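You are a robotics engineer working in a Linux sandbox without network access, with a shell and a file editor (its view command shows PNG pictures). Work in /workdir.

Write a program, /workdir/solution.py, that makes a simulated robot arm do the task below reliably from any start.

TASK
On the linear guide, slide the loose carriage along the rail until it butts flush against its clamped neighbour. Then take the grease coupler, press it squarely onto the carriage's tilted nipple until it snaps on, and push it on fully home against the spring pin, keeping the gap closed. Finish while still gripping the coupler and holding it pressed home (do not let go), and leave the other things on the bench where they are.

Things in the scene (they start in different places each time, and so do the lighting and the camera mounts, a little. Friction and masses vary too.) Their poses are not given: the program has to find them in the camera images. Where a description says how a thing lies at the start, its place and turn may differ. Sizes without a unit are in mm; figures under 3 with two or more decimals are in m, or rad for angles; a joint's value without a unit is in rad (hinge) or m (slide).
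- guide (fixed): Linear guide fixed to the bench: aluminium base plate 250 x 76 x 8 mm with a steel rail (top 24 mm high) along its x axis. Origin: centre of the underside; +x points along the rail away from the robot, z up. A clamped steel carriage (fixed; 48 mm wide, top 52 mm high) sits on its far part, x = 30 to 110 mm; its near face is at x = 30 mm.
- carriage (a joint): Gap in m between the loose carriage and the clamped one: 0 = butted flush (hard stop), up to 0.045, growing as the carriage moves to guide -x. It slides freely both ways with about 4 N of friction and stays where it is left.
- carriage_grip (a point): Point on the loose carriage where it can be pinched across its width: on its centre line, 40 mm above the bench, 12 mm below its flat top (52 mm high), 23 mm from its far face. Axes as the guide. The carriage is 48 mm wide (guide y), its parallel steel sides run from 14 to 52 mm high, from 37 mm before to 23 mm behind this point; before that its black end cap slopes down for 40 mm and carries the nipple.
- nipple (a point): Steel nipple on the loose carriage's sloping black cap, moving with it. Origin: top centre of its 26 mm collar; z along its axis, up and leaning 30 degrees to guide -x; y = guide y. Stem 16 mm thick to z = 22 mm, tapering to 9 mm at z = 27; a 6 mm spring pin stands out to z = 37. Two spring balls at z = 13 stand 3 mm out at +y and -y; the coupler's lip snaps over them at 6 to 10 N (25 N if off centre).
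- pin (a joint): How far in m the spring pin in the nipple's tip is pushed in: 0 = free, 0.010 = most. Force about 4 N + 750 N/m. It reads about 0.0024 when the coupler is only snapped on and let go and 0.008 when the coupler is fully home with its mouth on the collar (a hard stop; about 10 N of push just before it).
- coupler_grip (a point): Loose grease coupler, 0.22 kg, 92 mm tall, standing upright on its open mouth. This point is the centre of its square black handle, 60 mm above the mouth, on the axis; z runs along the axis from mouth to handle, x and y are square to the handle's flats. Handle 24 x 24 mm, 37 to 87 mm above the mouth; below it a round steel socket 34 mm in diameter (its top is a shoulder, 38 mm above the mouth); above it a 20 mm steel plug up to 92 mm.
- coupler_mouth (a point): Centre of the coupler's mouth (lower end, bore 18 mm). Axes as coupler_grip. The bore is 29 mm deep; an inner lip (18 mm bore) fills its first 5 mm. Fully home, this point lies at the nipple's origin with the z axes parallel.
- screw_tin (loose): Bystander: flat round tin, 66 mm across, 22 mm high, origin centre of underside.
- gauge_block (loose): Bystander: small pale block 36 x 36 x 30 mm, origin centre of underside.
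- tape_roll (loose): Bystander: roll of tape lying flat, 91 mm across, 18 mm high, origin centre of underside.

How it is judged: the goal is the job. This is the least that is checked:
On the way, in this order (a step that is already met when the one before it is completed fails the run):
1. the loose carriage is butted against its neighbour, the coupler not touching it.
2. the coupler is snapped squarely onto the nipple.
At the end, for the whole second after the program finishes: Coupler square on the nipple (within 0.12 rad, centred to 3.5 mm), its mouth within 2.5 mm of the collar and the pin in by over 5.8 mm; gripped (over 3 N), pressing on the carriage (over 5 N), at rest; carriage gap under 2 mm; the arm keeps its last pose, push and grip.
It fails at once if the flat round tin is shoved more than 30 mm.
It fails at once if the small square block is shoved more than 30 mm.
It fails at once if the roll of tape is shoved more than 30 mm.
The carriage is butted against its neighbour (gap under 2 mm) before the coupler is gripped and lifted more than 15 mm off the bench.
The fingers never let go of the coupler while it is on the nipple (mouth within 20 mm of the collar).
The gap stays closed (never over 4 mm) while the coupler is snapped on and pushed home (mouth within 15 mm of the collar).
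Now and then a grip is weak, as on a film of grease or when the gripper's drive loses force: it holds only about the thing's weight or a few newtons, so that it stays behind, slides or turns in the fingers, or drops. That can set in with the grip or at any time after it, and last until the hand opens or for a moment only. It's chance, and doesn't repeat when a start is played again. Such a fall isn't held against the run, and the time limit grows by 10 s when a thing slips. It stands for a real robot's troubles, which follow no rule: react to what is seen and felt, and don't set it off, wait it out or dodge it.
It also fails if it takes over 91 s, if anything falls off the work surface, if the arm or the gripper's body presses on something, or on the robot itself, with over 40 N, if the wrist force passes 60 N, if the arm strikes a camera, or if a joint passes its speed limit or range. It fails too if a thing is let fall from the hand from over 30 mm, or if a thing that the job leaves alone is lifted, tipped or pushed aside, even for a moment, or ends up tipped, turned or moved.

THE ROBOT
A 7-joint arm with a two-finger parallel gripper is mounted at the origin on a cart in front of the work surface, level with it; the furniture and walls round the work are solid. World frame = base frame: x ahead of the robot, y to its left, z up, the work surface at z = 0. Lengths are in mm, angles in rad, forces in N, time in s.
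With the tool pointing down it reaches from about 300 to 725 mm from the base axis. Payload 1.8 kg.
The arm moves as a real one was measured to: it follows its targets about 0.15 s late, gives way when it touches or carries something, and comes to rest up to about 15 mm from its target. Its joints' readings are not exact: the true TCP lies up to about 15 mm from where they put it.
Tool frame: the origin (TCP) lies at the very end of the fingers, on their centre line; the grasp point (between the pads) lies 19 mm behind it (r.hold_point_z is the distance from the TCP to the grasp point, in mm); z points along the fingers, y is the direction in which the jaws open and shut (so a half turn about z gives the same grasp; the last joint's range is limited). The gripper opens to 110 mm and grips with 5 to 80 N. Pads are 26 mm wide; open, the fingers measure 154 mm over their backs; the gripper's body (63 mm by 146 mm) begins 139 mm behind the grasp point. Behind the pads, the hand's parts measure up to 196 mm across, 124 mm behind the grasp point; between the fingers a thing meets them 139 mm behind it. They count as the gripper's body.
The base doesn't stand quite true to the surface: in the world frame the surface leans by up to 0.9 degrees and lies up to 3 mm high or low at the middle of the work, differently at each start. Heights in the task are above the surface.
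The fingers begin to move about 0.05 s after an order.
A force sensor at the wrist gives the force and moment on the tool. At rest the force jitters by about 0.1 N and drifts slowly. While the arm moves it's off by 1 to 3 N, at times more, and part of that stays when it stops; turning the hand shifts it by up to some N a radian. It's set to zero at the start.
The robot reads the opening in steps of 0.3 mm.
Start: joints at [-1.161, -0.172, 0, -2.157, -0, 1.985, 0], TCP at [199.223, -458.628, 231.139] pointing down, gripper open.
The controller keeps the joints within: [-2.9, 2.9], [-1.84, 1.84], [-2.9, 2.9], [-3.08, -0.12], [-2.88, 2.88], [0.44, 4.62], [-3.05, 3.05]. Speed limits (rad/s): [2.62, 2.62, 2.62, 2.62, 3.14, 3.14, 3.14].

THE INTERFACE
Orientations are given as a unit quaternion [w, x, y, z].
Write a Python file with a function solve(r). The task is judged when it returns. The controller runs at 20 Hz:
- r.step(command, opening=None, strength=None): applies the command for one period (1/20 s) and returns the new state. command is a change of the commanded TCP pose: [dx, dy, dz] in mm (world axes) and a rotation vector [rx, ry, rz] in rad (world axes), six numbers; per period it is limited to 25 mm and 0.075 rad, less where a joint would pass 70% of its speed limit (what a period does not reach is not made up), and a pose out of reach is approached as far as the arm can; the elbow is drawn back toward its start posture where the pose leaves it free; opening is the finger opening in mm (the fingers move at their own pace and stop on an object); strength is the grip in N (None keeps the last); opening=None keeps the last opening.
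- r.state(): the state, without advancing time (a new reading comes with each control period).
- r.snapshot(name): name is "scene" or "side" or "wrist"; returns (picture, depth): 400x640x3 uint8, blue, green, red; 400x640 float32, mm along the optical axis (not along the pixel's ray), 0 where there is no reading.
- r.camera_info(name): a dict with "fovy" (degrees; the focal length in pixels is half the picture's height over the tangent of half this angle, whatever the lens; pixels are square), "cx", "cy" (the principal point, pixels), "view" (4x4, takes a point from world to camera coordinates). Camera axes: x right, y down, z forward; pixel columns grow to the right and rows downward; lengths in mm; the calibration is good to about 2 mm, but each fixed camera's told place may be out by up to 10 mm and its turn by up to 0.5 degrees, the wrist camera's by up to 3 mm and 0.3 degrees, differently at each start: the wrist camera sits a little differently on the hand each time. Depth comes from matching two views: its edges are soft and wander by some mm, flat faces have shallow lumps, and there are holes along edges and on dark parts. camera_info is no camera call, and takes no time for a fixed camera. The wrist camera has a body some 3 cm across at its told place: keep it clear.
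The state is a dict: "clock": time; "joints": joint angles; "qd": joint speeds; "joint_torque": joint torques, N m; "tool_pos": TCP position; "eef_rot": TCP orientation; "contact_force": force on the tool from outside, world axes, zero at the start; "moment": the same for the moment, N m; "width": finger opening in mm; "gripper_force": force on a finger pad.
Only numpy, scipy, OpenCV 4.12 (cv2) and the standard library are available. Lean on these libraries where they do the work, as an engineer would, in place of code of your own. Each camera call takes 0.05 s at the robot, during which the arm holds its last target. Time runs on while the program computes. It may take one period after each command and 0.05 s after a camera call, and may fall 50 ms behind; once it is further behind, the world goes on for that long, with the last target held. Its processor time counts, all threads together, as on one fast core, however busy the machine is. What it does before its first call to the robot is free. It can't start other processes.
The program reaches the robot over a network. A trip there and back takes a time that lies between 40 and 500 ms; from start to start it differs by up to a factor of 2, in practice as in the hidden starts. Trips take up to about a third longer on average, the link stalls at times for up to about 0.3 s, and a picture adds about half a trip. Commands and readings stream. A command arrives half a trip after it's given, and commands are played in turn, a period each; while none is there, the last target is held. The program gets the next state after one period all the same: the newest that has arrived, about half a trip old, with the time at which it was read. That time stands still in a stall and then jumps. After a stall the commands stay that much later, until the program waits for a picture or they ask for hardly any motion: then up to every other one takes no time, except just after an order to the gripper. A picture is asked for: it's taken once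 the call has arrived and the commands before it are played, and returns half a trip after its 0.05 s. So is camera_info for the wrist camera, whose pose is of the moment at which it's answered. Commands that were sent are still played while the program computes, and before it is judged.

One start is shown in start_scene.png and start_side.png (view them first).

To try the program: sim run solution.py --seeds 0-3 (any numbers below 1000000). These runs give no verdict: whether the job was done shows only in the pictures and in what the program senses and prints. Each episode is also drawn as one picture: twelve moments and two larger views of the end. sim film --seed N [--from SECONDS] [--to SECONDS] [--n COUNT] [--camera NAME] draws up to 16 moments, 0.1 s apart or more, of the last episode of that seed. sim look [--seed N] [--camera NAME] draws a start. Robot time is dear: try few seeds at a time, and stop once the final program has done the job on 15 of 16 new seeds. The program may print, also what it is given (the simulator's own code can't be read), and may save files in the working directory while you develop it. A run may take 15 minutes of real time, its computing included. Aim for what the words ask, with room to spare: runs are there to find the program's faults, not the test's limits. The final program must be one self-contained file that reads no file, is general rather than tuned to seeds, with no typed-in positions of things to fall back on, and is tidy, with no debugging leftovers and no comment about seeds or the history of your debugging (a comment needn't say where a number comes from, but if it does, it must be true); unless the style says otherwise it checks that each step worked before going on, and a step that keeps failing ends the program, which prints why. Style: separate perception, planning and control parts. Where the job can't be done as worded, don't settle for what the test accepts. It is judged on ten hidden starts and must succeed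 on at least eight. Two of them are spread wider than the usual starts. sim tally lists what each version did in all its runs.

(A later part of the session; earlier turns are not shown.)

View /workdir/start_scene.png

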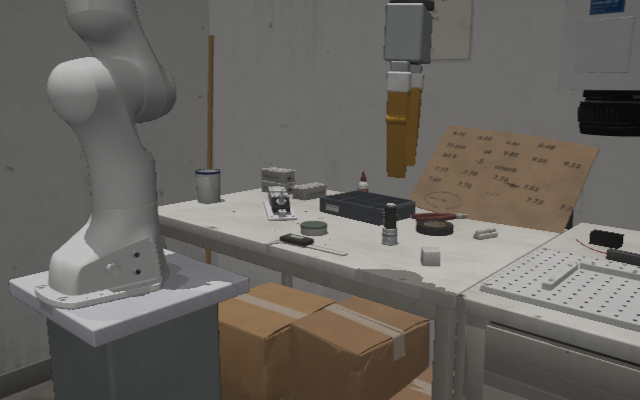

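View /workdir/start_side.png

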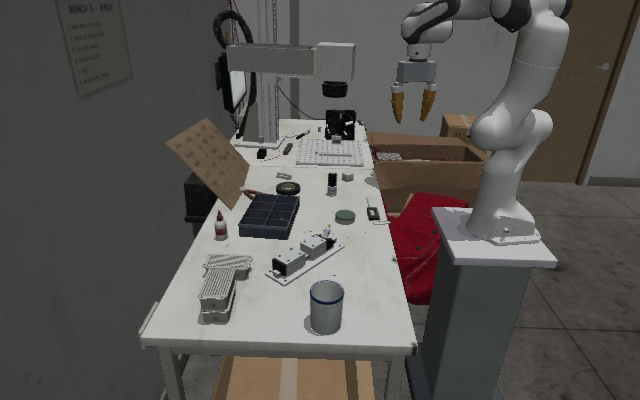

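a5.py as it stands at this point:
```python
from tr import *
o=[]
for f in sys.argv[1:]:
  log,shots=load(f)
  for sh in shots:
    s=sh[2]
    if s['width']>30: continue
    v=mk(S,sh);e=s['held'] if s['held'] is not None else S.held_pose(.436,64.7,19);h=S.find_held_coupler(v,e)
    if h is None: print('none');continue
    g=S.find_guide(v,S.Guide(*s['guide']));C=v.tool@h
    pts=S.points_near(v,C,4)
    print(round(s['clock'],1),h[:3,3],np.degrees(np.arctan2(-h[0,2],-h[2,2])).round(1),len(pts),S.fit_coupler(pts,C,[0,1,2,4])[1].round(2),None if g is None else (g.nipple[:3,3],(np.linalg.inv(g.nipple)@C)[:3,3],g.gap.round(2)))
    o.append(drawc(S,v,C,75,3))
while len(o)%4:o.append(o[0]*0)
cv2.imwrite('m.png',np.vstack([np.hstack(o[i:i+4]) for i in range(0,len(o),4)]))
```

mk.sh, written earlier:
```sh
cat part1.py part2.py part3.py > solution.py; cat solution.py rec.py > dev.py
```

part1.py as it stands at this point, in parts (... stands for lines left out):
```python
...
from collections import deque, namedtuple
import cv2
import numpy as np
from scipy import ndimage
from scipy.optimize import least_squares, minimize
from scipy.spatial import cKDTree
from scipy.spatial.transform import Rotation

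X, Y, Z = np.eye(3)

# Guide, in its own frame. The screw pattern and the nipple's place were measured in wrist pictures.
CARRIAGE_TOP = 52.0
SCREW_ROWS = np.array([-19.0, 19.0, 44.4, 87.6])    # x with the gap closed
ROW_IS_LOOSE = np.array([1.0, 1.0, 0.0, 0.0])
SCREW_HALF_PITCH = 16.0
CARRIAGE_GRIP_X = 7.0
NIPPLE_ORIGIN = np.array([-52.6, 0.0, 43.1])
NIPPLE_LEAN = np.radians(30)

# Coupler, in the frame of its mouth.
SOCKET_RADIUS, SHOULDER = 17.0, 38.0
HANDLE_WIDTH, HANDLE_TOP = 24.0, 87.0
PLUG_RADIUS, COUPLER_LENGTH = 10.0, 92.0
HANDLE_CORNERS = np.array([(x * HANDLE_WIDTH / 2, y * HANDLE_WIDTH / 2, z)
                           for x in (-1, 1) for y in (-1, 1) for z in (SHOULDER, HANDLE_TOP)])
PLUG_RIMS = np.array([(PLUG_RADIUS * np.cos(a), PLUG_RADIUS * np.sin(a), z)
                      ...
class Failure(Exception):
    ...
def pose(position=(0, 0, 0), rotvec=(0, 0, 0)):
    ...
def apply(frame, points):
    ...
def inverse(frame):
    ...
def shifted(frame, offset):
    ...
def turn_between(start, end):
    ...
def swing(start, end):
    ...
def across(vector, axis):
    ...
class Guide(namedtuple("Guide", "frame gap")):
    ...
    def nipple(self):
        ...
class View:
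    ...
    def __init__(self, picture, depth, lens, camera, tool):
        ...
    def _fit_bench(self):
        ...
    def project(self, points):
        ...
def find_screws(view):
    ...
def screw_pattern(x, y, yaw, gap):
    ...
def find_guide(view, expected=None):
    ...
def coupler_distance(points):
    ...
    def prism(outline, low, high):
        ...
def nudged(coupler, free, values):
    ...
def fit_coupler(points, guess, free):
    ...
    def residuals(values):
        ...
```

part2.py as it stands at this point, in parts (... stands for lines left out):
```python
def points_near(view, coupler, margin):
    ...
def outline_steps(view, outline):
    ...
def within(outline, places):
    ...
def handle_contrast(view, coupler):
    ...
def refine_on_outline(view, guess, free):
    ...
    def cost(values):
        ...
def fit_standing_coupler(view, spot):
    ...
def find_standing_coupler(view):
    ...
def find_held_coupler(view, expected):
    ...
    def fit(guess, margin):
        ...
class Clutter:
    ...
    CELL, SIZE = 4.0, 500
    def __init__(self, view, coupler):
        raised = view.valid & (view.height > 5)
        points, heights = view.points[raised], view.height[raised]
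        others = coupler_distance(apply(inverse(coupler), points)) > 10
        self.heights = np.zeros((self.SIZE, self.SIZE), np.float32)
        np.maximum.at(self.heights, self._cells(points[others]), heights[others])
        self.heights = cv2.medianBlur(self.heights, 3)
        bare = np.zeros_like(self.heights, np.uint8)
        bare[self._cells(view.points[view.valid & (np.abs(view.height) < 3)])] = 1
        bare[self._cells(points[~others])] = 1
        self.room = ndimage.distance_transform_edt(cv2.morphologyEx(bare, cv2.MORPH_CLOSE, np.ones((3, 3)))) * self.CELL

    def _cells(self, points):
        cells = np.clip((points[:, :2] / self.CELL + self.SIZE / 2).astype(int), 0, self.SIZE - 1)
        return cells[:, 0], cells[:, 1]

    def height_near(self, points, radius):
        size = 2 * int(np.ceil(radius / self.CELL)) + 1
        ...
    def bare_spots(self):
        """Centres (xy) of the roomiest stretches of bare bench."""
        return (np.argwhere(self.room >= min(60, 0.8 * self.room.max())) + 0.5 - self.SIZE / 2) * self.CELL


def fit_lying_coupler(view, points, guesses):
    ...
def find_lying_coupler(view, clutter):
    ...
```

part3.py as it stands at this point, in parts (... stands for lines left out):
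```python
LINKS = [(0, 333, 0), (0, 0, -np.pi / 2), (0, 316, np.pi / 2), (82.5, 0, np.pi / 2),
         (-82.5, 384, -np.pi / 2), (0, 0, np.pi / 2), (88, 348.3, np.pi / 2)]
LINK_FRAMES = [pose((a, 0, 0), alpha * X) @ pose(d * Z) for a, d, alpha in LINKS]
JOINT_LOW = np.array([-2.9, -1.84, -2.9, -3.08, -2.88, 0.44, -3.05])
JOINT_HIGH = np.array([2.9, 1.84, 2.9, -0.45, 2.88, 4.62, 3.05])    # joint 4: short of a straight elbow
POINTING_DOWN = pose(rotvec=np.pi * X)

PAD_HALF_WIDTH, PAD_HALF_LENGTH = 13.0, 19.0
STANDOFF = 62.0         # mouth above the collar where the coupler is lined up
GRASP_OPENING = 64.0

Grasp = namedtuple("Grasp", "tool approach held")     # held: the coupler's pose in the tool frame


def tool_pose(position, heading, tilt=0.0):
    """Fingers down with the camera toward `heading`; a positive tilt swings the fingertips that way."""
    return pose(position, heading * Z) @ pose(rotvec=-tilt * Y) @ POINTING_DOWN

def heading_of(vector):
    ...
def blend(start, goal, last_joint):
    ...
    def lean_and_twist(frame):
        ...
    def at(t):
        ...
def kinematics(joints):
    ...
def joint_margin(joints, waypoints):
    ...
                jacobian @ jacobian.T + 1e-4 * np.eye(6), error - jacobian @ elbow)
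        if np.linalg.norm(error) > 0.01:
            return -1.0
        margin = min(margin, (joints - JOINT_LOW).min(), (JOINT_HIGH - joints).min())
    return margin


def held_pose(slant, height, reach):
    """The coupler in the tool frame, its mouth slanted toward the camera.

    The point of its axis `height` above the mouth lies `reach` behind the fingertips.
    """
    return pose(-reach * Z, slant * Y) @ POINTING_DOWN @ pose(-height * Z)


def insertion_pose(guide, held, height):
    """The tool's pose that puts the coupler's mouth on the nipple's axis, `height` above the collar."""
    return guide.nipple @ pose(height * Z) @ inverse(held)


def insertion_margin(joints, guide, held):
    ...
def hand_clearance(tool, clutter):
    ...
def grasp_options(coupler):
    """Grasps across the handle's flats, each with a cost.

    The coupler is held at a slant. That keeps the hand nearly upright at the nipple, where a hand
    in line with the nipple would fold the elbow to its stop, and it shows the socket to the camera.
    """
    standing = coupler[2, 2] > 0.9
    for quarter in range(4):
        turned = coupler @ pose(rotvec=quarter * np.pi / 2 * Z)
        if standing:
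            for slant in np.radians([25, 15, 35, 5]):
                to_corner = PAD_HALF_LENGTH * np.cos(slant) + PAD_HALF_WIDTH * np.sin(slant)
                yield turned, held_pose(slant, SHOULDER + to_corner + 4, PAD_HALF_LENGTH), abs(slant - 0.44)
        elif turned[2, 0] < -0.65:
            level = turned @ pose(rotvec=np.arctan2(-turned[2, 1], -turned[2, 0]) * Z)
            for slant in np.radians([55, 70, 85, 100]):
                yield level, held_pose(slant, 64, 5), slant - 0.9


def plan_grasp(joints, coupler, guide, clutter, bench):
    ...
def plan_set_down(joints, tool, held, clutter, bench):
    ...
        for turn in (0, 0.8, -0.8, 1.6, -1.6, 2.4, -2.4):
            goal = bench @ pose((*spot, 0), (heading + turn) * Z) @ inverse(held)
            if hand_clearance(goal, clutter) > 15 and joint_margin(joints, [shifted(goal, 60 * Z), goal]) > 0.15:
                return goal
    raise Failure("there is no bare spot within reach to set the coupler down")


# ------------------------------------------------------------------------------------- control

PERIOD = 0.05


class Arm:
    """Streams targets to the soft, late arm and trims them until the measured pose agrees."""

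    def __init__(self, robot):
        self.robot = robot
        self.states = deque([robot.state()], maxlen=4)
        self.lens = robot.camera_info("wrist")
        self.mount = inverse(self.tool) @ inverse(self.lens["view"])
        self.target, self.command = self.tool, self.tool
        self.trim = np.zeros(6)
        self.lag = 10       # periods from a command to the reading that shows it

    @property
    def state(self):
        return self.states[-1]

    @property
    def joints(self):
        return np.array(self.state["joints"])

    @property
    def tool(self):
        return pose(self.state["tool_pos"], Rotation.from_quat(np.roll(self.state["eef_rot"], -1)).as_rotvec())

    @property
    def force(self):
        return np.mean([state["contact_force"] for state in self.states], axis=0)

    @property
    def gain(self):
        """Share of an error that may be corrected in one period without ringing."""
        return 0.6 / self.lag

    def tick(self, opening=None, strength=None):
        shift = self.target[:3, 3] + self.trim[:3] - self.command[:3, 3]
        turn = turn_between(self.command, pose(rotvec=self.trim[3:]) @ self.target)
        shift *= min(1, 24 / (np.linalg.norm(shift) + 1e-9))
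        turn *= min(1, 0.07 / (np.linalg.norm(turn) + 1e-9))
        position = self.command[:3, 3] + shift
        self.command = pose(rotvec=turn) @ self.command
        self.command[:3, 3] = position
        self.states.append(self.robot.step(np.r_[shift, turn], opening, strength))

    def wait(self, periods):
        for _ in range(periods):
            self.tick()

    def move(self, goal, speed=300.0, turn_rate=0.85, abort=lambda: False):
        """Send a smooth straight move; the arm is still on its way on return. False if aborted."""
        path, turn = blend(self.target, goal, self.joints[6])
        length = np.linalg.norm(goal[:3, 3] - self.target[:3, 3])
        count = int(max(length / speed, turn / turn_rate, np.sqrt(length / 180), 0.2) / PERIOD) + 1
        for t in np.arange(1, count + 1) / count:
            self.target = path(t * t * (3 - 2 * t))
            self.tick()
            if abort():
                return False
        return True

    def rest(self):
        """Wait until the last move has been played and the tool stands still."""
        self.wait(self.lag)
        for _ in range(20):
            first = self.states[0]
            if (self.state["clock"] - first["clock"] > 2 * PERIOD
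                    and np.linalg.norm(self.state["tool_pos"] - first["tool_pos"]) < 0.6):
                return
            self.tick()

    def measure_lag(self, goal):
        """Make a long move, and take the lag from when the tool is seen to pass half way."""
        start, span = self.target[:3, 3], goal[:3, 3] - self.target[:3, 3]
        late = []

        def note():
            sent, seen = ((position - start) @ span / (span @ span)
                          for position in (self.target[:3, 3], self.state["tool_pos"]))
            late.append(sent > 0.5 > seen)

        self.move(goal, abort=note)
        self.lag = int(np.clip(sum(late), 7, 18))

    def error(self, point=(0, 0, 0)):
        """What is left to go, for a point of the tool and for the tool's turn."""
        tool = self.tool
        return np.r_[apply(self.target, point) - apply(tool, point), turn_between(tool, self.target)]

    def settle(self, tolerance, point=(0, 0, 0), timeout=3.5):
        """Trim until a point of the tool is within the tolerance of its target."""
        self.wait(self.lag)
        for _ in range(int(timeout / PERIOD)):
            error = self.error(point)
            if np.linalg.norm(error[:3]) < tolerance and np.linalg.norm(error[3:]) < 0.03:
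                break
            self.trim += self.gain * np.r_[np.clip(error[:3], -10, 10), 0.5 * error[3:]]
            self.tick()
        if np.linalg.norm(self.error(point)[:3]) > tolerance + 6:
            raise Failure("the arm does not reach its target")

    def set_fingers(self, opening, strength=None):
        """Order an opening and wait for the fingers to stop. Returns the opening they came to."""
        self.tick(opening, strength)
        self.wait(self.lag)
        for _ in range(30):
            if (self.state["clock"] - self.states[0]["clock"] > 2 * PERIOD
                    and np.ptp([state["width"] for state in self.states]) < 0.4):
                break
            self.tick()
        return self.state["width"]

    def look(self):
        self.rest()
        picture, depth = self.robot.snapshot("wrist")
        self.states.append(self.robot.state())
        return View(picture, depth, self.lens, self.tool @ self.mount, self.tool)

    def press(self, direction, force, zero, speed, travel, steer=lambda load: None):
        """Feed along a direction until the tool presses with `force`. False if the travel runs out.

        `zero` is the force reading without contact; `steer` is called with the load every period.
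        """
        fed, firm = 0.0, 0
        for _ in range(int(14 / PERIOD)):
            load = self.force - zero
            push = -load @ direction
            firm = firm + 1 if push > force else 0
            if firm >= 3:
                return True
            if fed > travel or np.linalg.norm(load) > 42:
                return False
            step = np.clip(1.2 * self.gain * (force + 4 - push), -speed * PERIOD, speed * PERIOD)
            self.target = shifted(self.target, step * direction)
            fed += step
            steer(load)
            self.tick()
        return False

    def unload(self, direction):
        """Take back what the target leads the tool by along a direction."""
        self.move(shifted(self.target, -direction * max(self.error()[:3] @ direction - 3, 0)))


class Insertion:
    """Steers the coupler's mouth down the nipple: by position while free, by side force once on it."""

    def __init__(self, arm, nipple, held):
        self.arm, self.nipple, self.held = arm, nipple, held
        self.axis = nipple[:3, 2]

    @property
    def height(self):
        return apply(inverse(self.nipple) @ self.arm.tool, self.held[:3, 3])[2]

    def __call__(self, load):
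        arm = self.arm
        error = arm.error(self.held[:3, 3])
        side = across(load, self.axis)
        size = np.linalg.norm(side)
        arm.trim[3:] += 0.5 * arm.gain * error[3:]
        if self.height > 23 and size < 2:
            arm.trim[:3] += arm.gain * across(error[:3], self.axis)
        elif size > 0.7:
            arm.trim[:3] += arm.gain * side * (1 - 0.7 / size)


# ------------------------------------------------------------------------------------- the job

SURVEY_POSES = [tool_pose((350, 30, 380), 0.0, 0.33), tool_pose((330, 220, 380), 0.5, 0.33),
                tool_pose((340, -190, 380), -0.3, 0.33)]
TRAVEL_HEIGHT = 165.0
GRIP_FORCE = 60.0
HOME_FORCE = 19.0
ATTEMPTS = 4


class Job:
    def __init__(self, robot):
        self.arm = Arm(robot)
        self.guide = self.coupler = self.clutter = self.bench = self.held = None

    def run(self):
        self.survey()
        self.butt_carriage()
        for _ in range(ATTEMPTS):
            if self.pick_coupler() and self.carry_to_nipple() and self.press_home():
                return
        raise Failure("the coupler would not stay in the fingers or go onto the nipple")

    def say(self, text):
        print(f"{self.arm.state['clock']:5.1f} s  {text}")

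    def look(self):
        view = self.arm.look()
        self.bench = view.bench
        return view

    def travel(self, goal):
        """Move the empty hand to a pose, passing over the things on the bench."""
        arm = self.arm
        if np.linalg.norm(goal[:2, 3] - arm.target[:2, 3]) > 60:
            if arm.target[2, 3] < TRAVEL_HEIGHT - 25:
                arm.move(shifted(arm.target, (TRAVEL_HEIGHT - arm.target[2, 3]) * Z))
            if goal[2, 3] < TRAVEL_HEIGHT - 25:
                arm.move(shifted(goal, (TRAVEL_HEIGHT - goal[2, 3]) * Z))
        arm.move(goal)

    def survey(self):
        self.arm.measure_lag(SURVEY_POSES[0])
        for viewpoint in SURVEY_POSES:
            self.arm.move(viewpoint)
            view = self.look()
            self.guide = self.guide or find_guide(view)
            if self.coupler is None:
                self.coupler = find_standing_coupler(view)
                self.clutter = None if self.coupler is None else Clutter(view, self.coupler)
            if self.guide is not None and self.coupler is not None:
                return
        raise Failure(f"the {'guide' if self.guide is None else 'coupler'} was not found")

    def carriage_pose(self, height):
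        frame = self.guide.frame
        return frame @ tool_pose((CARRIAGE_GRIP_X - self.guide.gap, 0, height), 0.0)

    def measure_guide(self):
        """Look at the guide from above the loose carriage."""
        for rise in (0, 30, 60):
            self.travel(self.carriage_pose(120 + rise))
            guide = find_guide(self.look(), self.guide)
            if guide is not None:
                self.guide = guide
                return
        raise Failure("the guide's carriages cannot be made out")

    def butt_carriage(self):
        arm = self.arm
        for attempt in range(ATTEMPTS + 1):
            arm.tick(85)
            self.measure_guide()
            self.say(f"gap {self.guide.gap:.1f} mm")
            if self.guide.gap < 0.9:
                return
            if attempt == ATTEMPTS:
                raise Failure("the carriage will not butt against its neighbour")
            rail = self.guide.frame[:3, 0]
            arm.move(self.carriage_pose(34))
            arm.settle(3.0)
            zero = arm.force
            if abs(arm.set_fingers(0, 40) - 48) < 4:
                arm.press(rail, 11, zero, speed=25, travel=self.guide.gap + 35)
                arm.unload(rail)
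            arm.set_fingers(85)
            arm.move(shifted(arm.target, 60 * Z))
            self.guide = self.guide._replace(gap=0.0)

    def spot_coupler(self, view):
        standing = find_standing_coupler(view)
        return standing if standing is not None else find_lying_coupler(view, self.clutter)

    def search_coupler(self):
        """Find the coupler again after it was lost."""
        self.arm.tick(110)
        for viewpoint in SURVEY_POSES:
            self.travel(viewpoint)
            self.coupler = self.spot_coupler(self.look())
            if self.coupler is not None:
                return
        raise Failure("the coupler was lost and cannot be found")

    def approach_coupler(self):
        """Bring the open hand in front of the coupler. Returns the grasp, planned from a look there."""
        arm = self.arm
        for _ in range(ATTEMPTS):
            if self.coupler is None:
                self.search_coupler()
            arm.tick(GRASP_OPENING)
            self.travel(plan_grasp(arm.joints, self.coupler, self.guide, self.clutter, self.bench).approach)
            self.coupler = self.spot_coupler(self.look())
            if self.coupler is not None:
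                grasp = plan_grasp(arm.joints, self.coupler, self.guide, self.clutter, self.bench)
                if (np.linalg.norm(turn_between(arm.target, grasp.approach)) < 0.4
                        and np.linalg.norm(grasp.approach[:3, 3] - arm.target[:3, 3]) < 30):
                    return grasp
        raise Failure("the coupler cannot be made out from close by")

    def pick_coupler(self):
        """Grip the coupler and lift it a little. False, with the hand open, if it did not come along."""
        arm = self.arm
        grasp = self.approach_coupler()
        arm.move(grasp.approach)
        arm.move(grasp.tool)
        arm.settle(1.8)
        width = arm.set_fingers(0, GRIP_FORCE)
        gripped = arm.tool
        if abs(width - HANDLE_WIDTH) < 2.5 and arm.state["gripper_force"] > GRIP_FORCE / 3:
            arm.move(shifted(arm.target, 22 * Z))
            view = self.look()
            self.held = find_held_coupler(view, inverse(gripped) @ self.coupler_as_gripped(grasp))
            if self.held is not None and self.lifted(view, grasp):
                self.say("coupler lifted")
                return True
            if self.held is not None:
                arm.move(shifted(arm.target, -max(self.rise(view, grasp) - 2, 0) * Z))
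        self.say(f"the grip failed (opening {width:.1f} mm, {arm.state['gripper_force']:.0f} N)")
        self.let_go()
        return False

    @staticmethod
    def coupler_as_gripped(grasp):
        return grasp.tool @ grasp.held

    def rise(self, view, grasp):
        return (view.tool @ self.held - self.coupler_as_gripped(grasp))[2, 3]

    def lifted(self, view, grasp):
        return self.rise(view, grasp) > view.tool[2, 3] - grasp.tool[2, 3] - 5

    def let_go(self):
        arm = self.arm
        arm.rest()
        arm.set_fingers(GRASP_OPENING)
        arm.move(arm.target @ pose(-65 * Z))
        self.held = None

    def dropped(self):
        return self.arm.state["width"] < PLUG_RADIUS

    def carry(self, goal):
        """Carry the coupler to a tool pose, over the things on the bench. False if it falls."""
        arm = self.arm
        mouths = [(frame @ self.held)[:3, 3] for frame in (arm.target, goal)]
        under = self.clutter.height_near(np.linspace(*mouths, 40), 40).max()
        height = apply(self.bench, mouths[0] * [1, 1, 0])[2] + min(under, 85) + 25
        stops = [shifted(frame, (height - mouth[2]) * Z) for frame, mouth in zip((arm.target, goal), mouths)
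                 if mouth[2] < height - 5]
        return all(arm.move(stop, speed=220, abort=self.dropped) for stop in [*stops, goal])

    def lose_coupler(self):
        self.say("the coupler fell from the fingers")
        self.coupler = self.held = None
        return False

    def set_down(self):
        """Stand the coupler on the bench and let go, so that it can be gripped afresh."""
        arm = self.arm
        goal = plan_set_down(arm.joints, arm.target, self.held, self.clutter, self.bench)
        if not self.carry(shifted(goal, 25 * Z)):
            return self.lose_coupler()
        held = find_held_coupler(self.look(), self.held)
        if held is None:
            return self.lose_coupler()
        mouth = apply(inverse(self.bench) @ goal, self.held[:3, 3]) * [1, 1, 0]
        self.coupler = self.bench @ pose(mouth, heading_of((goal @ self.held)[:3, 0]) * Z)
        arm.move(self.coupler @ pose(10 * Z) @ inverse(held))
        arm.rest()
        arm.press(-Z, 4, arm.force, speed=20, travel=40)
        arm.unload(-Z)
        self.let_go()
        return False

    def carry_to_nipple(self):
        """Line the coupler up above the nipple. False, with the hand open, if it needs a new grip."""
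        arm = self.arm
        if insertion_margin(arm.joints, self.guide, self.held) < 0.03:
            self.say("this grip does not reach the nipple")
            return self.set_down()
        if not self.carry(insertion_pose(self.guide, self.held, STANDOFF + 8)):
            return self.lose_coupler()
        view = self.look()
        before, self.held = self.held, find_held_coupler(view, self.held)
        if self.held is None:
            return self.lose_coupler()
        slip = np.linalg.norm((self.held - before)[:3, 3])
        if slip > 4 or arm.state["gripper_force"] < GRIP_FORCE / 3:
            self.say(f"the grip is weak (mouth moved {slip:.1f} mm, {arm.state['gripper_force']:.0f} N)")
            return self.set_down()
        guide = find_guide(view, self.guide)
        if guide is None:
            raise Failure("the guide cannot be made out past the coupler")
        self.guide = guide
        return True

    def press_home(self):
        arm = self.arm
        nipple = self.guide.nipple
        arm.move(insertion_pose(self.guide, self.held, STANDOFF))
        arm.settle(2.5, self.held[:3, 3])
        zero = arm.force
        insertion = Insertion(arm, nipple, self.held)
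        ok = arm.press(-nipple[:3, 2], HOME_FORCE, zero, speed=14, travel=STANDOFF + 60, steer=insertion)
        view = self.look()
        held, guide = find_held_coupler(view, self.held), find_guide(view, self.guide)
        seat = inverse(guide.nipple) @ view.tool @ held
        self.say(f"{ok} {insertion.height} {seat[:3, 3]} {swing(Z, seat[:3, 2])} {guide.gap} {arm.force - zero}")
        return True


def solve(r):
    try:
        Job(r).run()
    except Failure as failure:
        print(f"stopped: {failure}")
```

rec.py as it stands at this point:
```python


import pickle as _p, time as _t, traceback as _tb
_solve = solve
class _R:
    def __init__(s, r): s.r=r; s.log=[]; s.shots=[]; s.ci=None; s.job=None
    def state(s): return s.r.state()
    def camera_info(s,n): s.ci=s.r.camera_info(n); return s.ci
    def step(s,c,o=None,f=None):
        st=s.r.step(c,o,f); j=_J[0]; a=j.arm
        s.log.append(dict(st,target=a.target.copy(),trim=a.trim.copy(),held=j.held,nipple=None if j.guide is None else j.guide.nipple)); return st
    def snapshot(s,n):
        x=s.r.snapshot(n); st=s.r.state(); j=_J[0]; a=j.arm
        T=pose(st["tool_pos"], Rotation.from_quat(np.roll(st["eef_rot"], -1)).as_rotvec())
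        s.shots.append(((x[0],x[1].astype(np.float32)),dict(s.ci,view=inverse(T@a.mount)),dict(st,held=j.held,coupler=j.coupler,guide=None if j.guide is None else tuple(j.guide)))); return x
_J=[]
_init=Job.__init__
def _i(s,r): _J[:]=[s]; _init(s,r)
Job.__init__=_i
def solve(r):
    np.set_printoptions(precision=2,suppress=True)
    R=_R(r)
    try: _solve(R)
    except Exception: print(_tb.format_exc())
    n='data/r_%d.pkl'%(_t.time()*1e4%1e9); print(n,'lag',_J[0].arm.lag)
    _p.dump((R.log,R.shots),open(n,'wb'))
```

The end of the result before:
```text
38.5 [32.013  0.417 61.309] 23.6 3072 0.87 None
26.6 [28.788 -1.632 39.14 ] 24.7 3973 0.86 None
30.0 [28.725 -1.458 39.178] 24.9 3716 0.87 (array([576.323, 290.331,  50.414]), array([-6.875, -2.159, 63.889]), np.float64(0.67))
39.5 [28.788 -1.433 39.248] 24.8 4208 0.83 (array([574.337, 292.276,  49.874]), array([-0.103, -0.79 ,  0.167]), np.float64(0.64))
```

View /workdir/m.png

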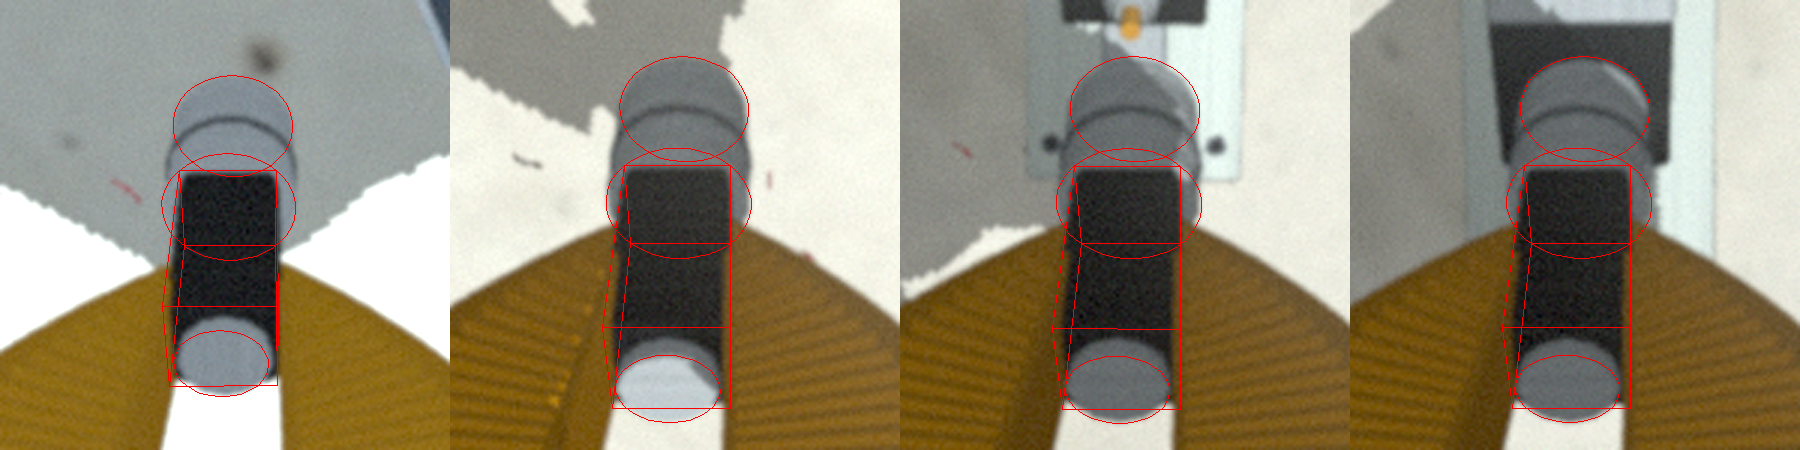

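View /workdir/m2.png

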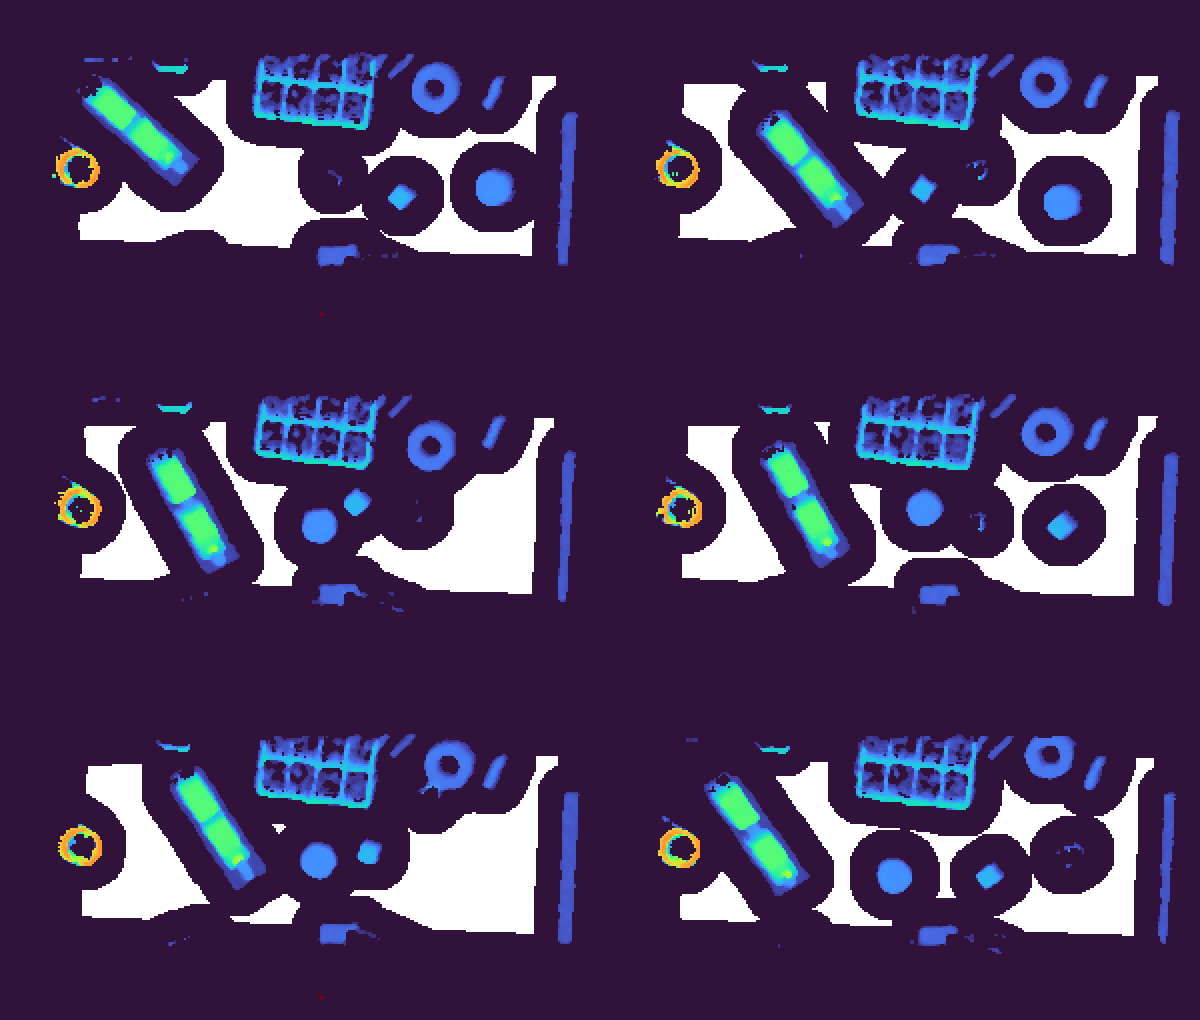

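```bash
cd /workdir; python3 - <<'E'
s=open('part1.py').read()
s=s.replace("44.4, 87.6]","45.1, 88.3]")
open('part1.py','w').write(s)
s=open('part2.py').read()
a=s.index("        raised = view.valid & (view.height > 5)");b=s.index("    def _cells")
s=s[:a]+'''        raised = view.valid & (view.height > 5) & (view.height < 250)
        own = np.zeros(raised.shape, np.uint8)
        own[raised] = coupler_distance(apply(inverse(coupler), view.points[raised])) < 6
        own = raised & (cv2.dilate(own, np.ones((9, 9))) > 0)
        self.heights = np.zeros((self.SIZE, self.SIZE), np.float32)
        np.maximum.at(self.heights, self._cells(view.points[raised & ~own]), view.height[raised & ~own])
        self.heights = cv2.medianBlur(self.heights, 3)
        bare = np.zeros_like(self.heights, np.uint8)
        bare[self._cells(view.points[own | view.valid & (np.abs(view.height) < 3)])] = 1
        bare = cv2.morphologyEx(bare, cv2.MORPH_CLOSE, np.ones((3, 3)))
        self.room = ndimage.distance_transform_edt(bare) * self.CELL

'''+s[b:]
s=s.replace("min(60, 0.8","min(55, 0.8")
open('part2.py','w').write(s)

s=open('part3.py').read()
a=s.index("def held_pose");b=s.index("def insertion_pose")
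s=s[:a]+'''def held_pose(slant, reach):
    """The coupler in the tool frame, its mouth slanted toward the camera.

    Its axis crosses the fingers `reach` behind their ends. Their corners lie just short of its
    shoulder, so that they bear on it if the handle slides under the push.
    """
    height = SHOULDER + 4 + reach * np.cos(slant) + PAD_HALF_WIDTH * np.sin(slant)
    return pose(-reach * Z, slant * Y) @ POINTING_DOWN @ pose(-height * Z)


'''+s[b:]
s=s.replace('''                to_corner = PAD_HALF_LENGTH * np.cos(slant) + PAD_HALF_WIDTH * np.sin(slant)
                yield turned, held_pose(slant, SHOULDER + to_corner + 4, PAD_HALF_LENGTH), abs(slant - 0.44)''','''                yield turned, held_pose(slant, PAD_HALF_LENGTH), abs(slant - 0.44)''')
s=s.replace('''                yield level, held_pose(slant, 64, 5), slant - 0.9''','''                reach = (LYING_GRASP_DEPTH - PAD_HALF_WIDTH * abs(np.cos(slant))) / np.sin(slant)
                yield level, held_pose(slant, reach), slant - 0.9''')
s=s.replace("GRASP_OPENING = 64.0\n","GRASP_OPENING = 64.0\nLYING_GRASP_DEPTH = 10.0    # how far the fingers' corners reach below a lying coupler's axis\n")
s=s.replace("STANDOFF = 62.0         #","STANDOFF = 68.0             #")
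s=s[:s.index("# ------------------------------------------------------------------------------------- control")]
s+='''# ------------------------------------------------------------------------------------- control

PERIOD = 0.05


class Arm:
    """Streams targets to the soft, late arm and trims them until the measured pose agrees."""

    def __init__(self, robot):
        self.robot = robot
        self.states = deque([robot.state()], maxlen=4)
        self.trips = []
        self.lens = self.sync()
        self.mount = inverse(self.tool) @ inverse(self.lens["view"])
        self.target, self.command = self.tool, self.tool
        self.trim = np.zeros(6)

    @property
    def state(self):
        return self.states[-1]

    @property
    def joints(self):
        return np.array(self.state["joints"])

    @property
    def tool(self):
        return pose(self.state["tool_pos"], Rotation.from_quat(np.roll(self.state["eef_rot"], -1)).as_rotvec())

    @property
    def force(self):
        return np.mean([state["contact_force"] for state in self.states], axis=0)

    @property
    def gain(self):
        """Share of an error that may be corrected in one period without ringing, given the loop's delay."""
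        return 0.6 * PERIOD / (max(np.median(self.trips), 0.15) + 0.2)

    def sync(self):
        """Wait until all commands sent have been played, by asking for the wrist camera's data."""
        before = self.state["clock"]
        info = self.robot.camera_info("wrist")
        self.states.append(self.robot.state())
        self.trips.append(self.state["clock"] - before)
        return info

    def tick(self, opening=None, strength=None):
        shift = self.target[:3, 3] + self.trim[:3] - self.command[:3, 3]
        turn = turn_between(self.command, pose(rotvec=self.trim[3:]) @ self.target)
        shift *= min(1, 24 / (np.linalg.norm(shift) + 1e-9))
        turn *= min(1, 0.07 / (np.linalg.norm(turn) + 1e-9))
        position = self.command[:3, 3] + shift
        self.command = pose(rotvec=turn) @ self.command
        self.command[:3, 3] = position
        self.states.append(self.robot.step(np.r_[shift, turn], opening, strength))

    def wait_steady(self, reading, tolerance):
        """Wait until the commands sent have been played and a reading has stopped changing."""
        self.sync()
        for count in range(1, 40):
            self.tick()
            first = self.states[0]
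            if (count >= 3 and self.state["clock"] - first["clock"] > 2 * PERIOD
                    and np.linalg.norm(self.state[reading] - first[reading]) < tolerance):
                return

    def rest(self):
        self.wait_steady("tool_pos", 0.6)

    def set_fingers(self, opening, strength=None):
        """Order an opening and wait for the fingers to stop. Returns the opening they came to."""
        self.tick(opening, strength)
        self.wait_steady("width", 0.4)
        return self.state["width"]

    def look(self):
        self.rest()
        picture, depth = self.robot.snapshot("wrist")
        self.states.append(self.robot.state())
        return View(picture, depth, self.lens, self.tool @ self.mount, self.tool)

    def move(self, goal, speed=300.0, turn_rate=0.85, abort=lambda: False):
        """Send a smooth straight move; the arm is still on its way on return. False if aborted."""
        path, turn = blend(self.target, goal, self.joints[6])
        length = np.linalg.norm(goal[:3, 3] - self.target[:3, 3])
        count = int(max(length / speed, turn / turn_rate, np.sqrt(length / 180), 0.2) / PERIOD) + 1
        for t in np.arange(1, count + 1) / count:
            self.target = path(t * t * (3 - 2 * t))
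            self.tick()
            if abort():
                return False
        return True

    def error(self, point=(0, 0, 0)):
        """What is left to go, for a point of the tool and for the tool's turn."""
        tool = self.tool
        return np.r_[apply(self.target, point) - apply(tool, point), turn_between(tool, self.target)]

    def settle(self, tolerance, point=(0, 0, 0), timeout=4.0):
        """Trim until a point of the tool is within the tolerance of its target."""
        self.rest()
        zero = self.force
        for _ in range(int(timeout / PERIOD)):
            error = self.error(point)
            if np.linalg.norm(error[:3]) < tolerance and np.linalg.norm(error[3:]) < 0.03:
                return True
            if np.linalg.norm(self.force - zero) > 8:
                break
            self.trim += self.gain * np.r_[np.clip(error[:3], -10, 10), 0.5 * error[3:]]
            self.tick()
        return np.linalg.norm(self.error(point)[:3]) < tolerance + 3

    def press(self, direction, force, zero, speed, travel, steer=lambda load: None, stop=lambda: False):
        """Feed along a direction until the tool presses with `force`. False if it ends otherwise.

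        `zero` is the force reading without contact; `steer` is called with the load every period.
        """
        fed, firm = 0.0, 0
        for _ in range(int(12 / PERIOD)):
            load = self.force - zero
            push = -load @ direction
            firm = firm + 1 if push > force else 0
            if firm >= 3:
                return True
            if fed > travel or np.linalg.norm(load) > 42 or stop():
                break
            step = np.clip(1.2 * self.gain * (force + 4 - push), -speed * PERIOD, speed * PERIOD)
            self.target = shifted(self.target, step * direction)
            fed += step
            steer(load)
            self.tick()
        return False

    def unload(self, direction):
        """Take back what the target leads the tool by along a direction."""
        self.move(shifted(self.target, -direction * max(self.error()[:3] @ direction - 3, 0)))


class Insertion:
    """Steers the coupler's mouth down the nipple: by position while free, by side force once on it."""

    def __init__(self, arm, nipple, held):
        self.arm, self.nipple, self.held = arm, nipple, held
        self.axis = nipple[:3, 2]

    @property
    def height(self):
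        return apply(inverse(self.nipple) @ self.arm.tool, self.held[:3, 3])[2]

    def steer(self, load):
        arm = self.arm
        error = arm.error(self.held[:3, 3])
        side = across(load, self.axis)
        size = np.linalg.norm(side)
        arm.trim[3:] += 0.5 * arm.gain * error[3:]
        if self.height > PIN_TOP or (self.height > STEM_TOP and size < 2):
            arm.trim[:3] += arm.gain * across(error[:3], self.axis)
        elif size > 0.7:
            arm.trim[:3] += arm.gain * side * (1 - 0.7 / size)

    def feed(self, force, zero, stop, speed=14):
        return self.arm.press(-self.axis, force, zero, speed, self.height + 60, self.steer, stop)


# ------------------------------------------------------------------------------------- the job

SURVEY_POSES = [tool_pose((350, 30, 380), 0.0, 0.33), tool_pose((330, 220, 380), 0.5, 0.33),
                tool_pose((340, -190, 380), -0.3, 0.33)]
TRAVEL_HEIGHT = 165.0
GRIP_FORCE = 60.0
HOME_FORCES = (19.0, 24.0, 30.0)    # one after the other, until the coupler is seen to be home
ATTEMPTS = 5


class Job:
    """The steps of the job. A step that returns False leaves things ready for another attempt."""

    def __init__(self, robot):
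        self.arm = Arm(robot)
        self.bench = self.clutter = self.guide = None
        self.coupler = None     # its pose on the bench, if known
        self.held = None        # its pose in the tool frame, while it is gripped

    def run(self):
        self.survey()
        for _ in range(ATTEMPTS):
            if self.held is None:
                if self.guide.gap > 1.5:
                    self.butt_carriage()
                if not self.pick_coupler():
                    continue
            if self.carry_to_nipple() and self.line_up() and self.press_home():
                return
        raise Failure(f"the coupler was not on the nipple after {ATTEMPTS} attempts")

    def say(self, text):
        print(f"{self.arm.state['clock']:5.1f} s  {text}")

    def look(self):
        view = self.arm.look()
        self.bench = view.bench
        return view

    def travel(self, goal):
        """Move the empty hand to a pose, passing over the things on the bench."""
        arm = self.arm
        if (np.linalg.norm(goal[:2, 3] - arm.target[:2, 3]) > 40
                or np.linalg.norm(turn_between(arm.target, goal)) > 0.4):
            for end in (arm.target, goal):
                if end[2, 3] < TRAVEL_HEIGHT - 20:
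                    arm.move(shifted(end, (TRAVEL_HEIGHT - end[2, 3]) * Z))
        arm.move(goal)

    def survey(self):
        for viewpoint in SURVEY_POSES:
            self.arm.move(viewpoint)
            view = self.look()
            self.guide = self.guide or find_guide(view)
            if self.coupler is None:
                self.coupler = find_standing_coupler(view)
                self.clutter = None if self.coupler is None else Clutter(view, self.coupler)
            if self.guide is not None and self.coupler is not None:
                return
        raise Failure(f"the {'guide' if self.guide is None else 'coupler'} was not found")

    # The carriage

    def carriage_pose(self, height):
        return self.guide.frame @ tool_pose((CARRIAGE_GRIP_X - self.guide.gap, 0, height), 0.0)

    def measure_gap(self):
        """Look at the guide from above the loose carriage."""
        for height in (120, 150, 180):
            self.travel(self.carriage_pose(height))
            guide = find_guide(self.look(), self.guide)
            if guide is not None:
                self.guide = guide
                self.say(f"gap {guide.gap:.1f} mm")
                return guide.gap
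        raise Failure("the guide's carriages cannot be made out")

    def butt_carriage(self):
        arm = self.arm
        arm.tick(85)
        self.measure_gap()
        for _ in range(ATTEMPTS):
            rail = self.guide.frame[:3, 0]
            arm.move(self.carriage_pose(34))
            if arm.settle(3.0):
                zero = arm.force
                if abs(arm.set_fingers(0, 40) - CARRIAGE_WIDTH) < 5:
                    arm.press(rail, 11, zero, speed=25, travel=self.guide.gap + 35)
                    arm.unload(rail)
                arm.set_fingers(85)
            arm.move(shifted(arm.target, 60 * Z))
            self.guide = self.guide._replace(gap=0.0)
            if self.measure_gap() < 0.8:
                return
        raise Failure("the carriage will not butt against its neighbour")

    # Taking the coupler

    def spot_coupler(self, view):
        self.coupler = find_standing_coupler(view)
        if self.coupler is None:
            self.coupler = find_lying_coupler(view, self.clutter)
        return self.coupler is not None

    def search_coupler(self):
        """Find the coupler again after it was lost."""
        self.arm.tick(110)
        for viewpoint in SURVEY_POSES:
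            self.travel(viewpoint)
            if self.spot_coupler(self.look()):
                return
        raise Failure("the coupler was lost and cannot be found")

    def plan_grasp(self):
        return plan_grasp(self.arm.joints, self.coupler, self.guide, self.clutter, self.bench)

    def approach_coupler(self):
        """Bring the open hand in front of the coupler. Returns the grasp, planned from a look there."""
        arm = self.arm
        for _ in range(ATTEMPTS):
            if self.coupler is None:
                self.search_coupler()
            arm.tick(GRASP_OPENING)
            self.travel(self.plan_grasp().approach)
            if self.spot_coupler(self.look()):
                grasp = self.plan_grasp()
                if (np.linalg.norm(turn_between(arm.target, grasp.approach)) < 0.4
                        and np.linalg.norm(grasp.approach[:3, 3] - arm.target[:3, 3]) < 30):
                    return grasp
        raise Failure("the coupler cannot be made out from close by")

    def grip_is_weak(self):
        return self.arm.state["gripper_force"] < GRIP_FORCE / 3

    def fingers_are_empty(self):
        return self.arm.state["width"] < PLUG_RADIUS

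    def pick_coupler(self):
        """Grip the coupler, lift it a little and see that it came along."""
        arm = self.arm
        grasp = self.approach_coupler()
        arm.move(grasp.approach)
        arm.move(grasp.tool)
        if not arm.settle(1.8):
            return self.let_go("the hand does not reach the grasp")
        width = arm.set_fingers(0, GRIP_FORCE)
        if not HANDLE_WIDTH - 5 < width < HANDLE_WIDTH + 2 or self.grip_is_weak():
            return self.let_go(f"bad grip (opening {width:.1f} mm, {arm.state['gripper_force']:.0f} N)")
        gripped, target = arm.tool, arm.target
        expected = inverse(gripped) @ grasp.tool @ grasp.held
        arm.move(shifted(target, 22 * Z))
        view = self.look()
        self.held = find_held_coupler(view, grasp.held)
        if self.held is None:
            return self.let_go("the coupler stayed behind")
        sag = (view.tool @ (expected - self.held))[2, 3]
        if sag > 5 or self.grip_is_weak():
            arm.move(shifted(arm.target, min(sag - (view.tool - gripped)[2, 3], 0) * Z))
            return self.let_go(f"weak grip (slid {sag:.0f} mm, {arm.state['gripper_force']:.0f} N)")
        self.say("coupler lifted")
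        return True

    def let_go(self, why):
        """Open the hand around the coupler, which is on the bench, and back away."""
        self.say(why)
        self.arm.rest()
        self.arm.set_fingers(GRASP_OPENING)
        self.arm.move(self.arm.target @ pose(-65 * Z))
        self.held = None
        return False

    def lose_coupler(self):
        self.say("the coupler fell from the fingers")
        self.arm.move(shifted(self.arm.target, 30 * Z))
        self.coupler = self.held = None
        return False

    # Carrying it

    def carry(self, goal, abort):
        """Carry the coupler to a tool pose, over the things on the bench. False if aborted."""
        arm = self.arm
        mouths = [(frame @ self.held)[:3, 3] for frame in (arm.target, goal)]
        under = self.clutter.height_near(np.linspace(*mouths, 40), 40).max()
        height = apply(self.bench, mouths[0] * [1, 1, 0])[2] + under + 30
        stops = [shifted(frame, (height - mouth[2]) * Z) for frame, mouth in zip((arm.target, goal), mouths)
                 if mouth[2] < height - 5]
        if np.linalg.norm((mouths[1] - mouths[0])[:2]) < 15:
            stops = []
        return all(arm.move(stop, speed=220, abort=abort) for stop in [*stops, goal])

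    def set_down(self, why):
        """Stand the coupler on the bench and let go, so that it can be gripped afresh."""
        self.say(why)
        arm = self.arm
        goal = plan_set_down(arm.joints, arm.target, self.held, self.clutter, self.bench)
        if not self.carry(shifted(goal, 25 * Z), self.fingers_are_empty):
            return self.lose_coupler()
        standing = goal @ self.held
        self.held = find_held_coupler(self.look(), self.held)
        if self.held is None:
            return self.lose_coupler()
        foot = apply(inverse(self.bench), standing[:3, 3]) * [1, 1, 0]
        self.coupler = self.bench @ pose(foot, heading_of(standing[:3, 0]) * Z)
        arm.move(self.coupler @ pose(12 * Z) @ inverse(self.held))
        arm.rest()
        arm.press(-Z, 4, arm.force, speed=20, travel=35)
        arm.unload(-Z)
        return self.let_go("coupler set down")

    def carry_to_nipple(self):
        if insertion_margin(self.arm.joints, self.guide, self.held) < 0.03:
            return self.set_down("this grip does not reach the nipple")
        arrived = self.carry(insertion_pose(self.guide, self.held, STANDOFF), self.grip_is_weak)
        if self.fingers_are_empty():
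            return self.lose_coupler()
        return self.check_grip_and_guide(arrived)

    def check_grip_and_guide(self, arrived=True):
        """Measure the held coupler and the nipple in one picture, so that the camera's errors cancel."""
        view = self.look()
        before, self.held = self.held, find_held_coupler(view, self.held)
        if self.held is None:
            return self.lose_coupler()
        slip = np.linalg.norm((self.held - before)[:3, 3])
        if slip > 4 or self.grip_is_weak():
            return self.set_down(f"weak grip (slid {slip:.0f} mm, {self.arm.state['gripper_force']:.0f} N)")
        if not arrived:
            return False
        guide = find_guide(view, self.guide)
        if guide is None:
            raise Failure("the guide cannot be made out past the coupler")
        self.guide = guide
        if guide.gap > 1.5:
            return self.set_down(f"the gap has opened to {guide.gap:.1f} mm")
        return True

    # Pressing it on

    def aim(self):
        """Put the target on the nipple's axis, as far down it as it is now."""
        height = apply(inverse(self.guide.nipple) @ self.arm.target, self.held[:3, 3])[2]
        self.arm.move(insertion_pose(self.guide, self.held, height))
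        return Insertion(self.arm, self.guide.nipple, self.held)

    def line_up(self):
        """Come down the nipple's axis to just above the pin, and measure again there."""
        arm = self.arm
        insertion = self.aim()
        arm.settle(3.5, self.held[:3, 3])
        insertion.feed(5, arm.force, stop=lambda: insertion.height < PIN_TOP + 17 or self.fingers_are_empty())
        return self.check_grip_and_guide()

    def press_home(self):
        arm = self.arm
        zero = arm.force
        for force in HOME_FORCES:
            self.aim().feed(force, zero, stop=self.fingers_are_empty, speed=11)
            view = self.look()
            held = find_held_coupler(view, self.held)
            if held is None or self.fingers_are_empty():
                return self.lose_coupler()
            self.held, self.guide = held, find_guide(view, self.guide) or self.guide
            nipple = self.guide.nipple
            seat = inverse(nipple) @ view.tool @ held
            height, off_centre = seat[2, 3], np.linalg.norm(seat[:2, 3])
            tilt, push = np.linalg.norm(swing(Z, seat[:3, 2])), (arm.force - zero) @ nipple[:3, 2]
            self.say(f"mouth {height:.1f} mm above the collar, {off_centre:.1f} mm off centre, tilt {tilt:.3f}, "
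                     f"push {push:.0f} N, grip {arm.state['gripper_force']:.0f} N, gap {self.guide.gap:.1f} mm")
            if (height < 1.5 and off_centre < 3 and tilt < 0.06 and push > 14 and self.guide.gap < 1.5
                    and arm.state["gripper_force"] > 3):
                self.say("the coupler is home")
                return True
            if height > STEM_TOP - 2:
                self.say("the coupler missed the nipple")
                arm.move(insertion_pose(self.guide, held, STANDOFF), speed=60)
                return False
        raise Failure("the coupler is on the nipple but will not go squarely home")


def solve(r):
    try:
        Job(r).run()
    except Failure as failure:
        print(f"stopped: {failure}")
'''
open('part3.py','w').write(s)
s=open('part1.py').read()
s=s.replace("CARRIAGE_TOP = 52.0","CARRIAGE_TOP, CARRIAGE_WIDTH = 52.0, 48.0").replace("NIPPLE_LEAN = np.radians(30)\n","NIPPLE_LEAN = np.radians(30)\nSTEM_TOP, PIN_TOP = 22.0, 37.0      # above the collar\n")
open('part1.py','w').write(s)
E
sed -i "s/'lag',_J\[0\].arm.lag/'trip',np.median(_J[0].arm.trips)/" rec.py; sh mk.sh; sim run dev.py --seeds 2-5 | tee out.txt | grep -v picture;  python3 a5.py $(grep -o 'data/r_[0-9]*.pkl' out.txt)
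```

```text
seed 2: ran (49.72 s, 0.53 s of it while the program computed)
  peaks (forces smoothed over 0.04 s; joint_speed as a share of its limit): {'wrist_N': 24.26, 'joint_speed': 0.48}
  printed:
      7.6 s  gap 29.8 mm
     19.9 s  gap -0.3 mm
     30.2 s  coupler lifted
     48.2 s  mouth -0.4 mm above the collar, 0.3 mm off centre, tilt 0.006, push 27 N, grip 60 N, gap -0.2 mm
     48.2 s  the coupler is home
    data/r_223582488.pkl trip 0.43329999999999913
seed 3: ran (46.04 s, 0.53 s of it while the program computed)
  peaks (forces smoothed over 0.04 s; joint_speed as a share of its limit): {'wrist_N': 23.61, 'joint_speed': 0.47}
  printed:
      7.5 s  gap 17.9 mm
     18.0 s  gap 0.1 mm
     27.9 s  coupler lifted
     44.4 s  mouth 1.2 mm above the collar, 0.4 mm off centre, tilt 0.008, push 25 N, grip 60 N, gap 0.3 mm
     44.4 s  the coupler is home
    data/r_223539032.pkl trip 0.3833000000000002
seed 4: ran (46.29 s, 0.57 s of it while the program computed)
  peaks (forces smoothed over 0.04 s; joint_speed as a share of its limit): {'wrist_N': 25.28, 'joint_speed': 0.48}
  printed:
      7.1 s  gap 30.0 mm
     18.1 s  gap -0.2 mm
     27.7 s  coupler lifted
     44.8 s  mouth -0.2 mm above the collar, 0.4 mm off centre, tilt 0.005, push 27 N, grip 60 N, gap -0.1 mm
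     44.8 s  the coupler is home
    data/r_223565252.pkl trip 0.3415999999999997
seed 5: ran (48.83 s, 0.6 s of it while the program computed)
  peaks (forces smoothed over 0.04 s; joint_speed as a share of its limit): {'wrist_N': 23.69, 'joint_speed': 0.51}
  printed:
      7.3 s  gap 16.1 mm
     18.8 s  gap -0.3 mm
     28.6 s  coupler lifted
     47.2 s  mouth -0.4 mm above the collar, 0.3 mm off centre, tilt 0.007, push 25 N, grip 60 N, gap -0.1 mm
     47.2 s  the coupler is home
    data/r_223568569.pkl trip 0.45830000000000126
4 run
Traceback (most recent call last):
  File "/workdir/a5.py", line 8, in <module>
    v=mk(S,sh);e=s['held'] if s['held'] is not None else S.held_pose(.436,64.7,19);h=S.find_held_coupler(v,e)
                                                         ~~~~~~~~~~~^^^^^^^^^^^^^^
TypeError: held_pose() takes 2 positional arguments but 3 were given
```

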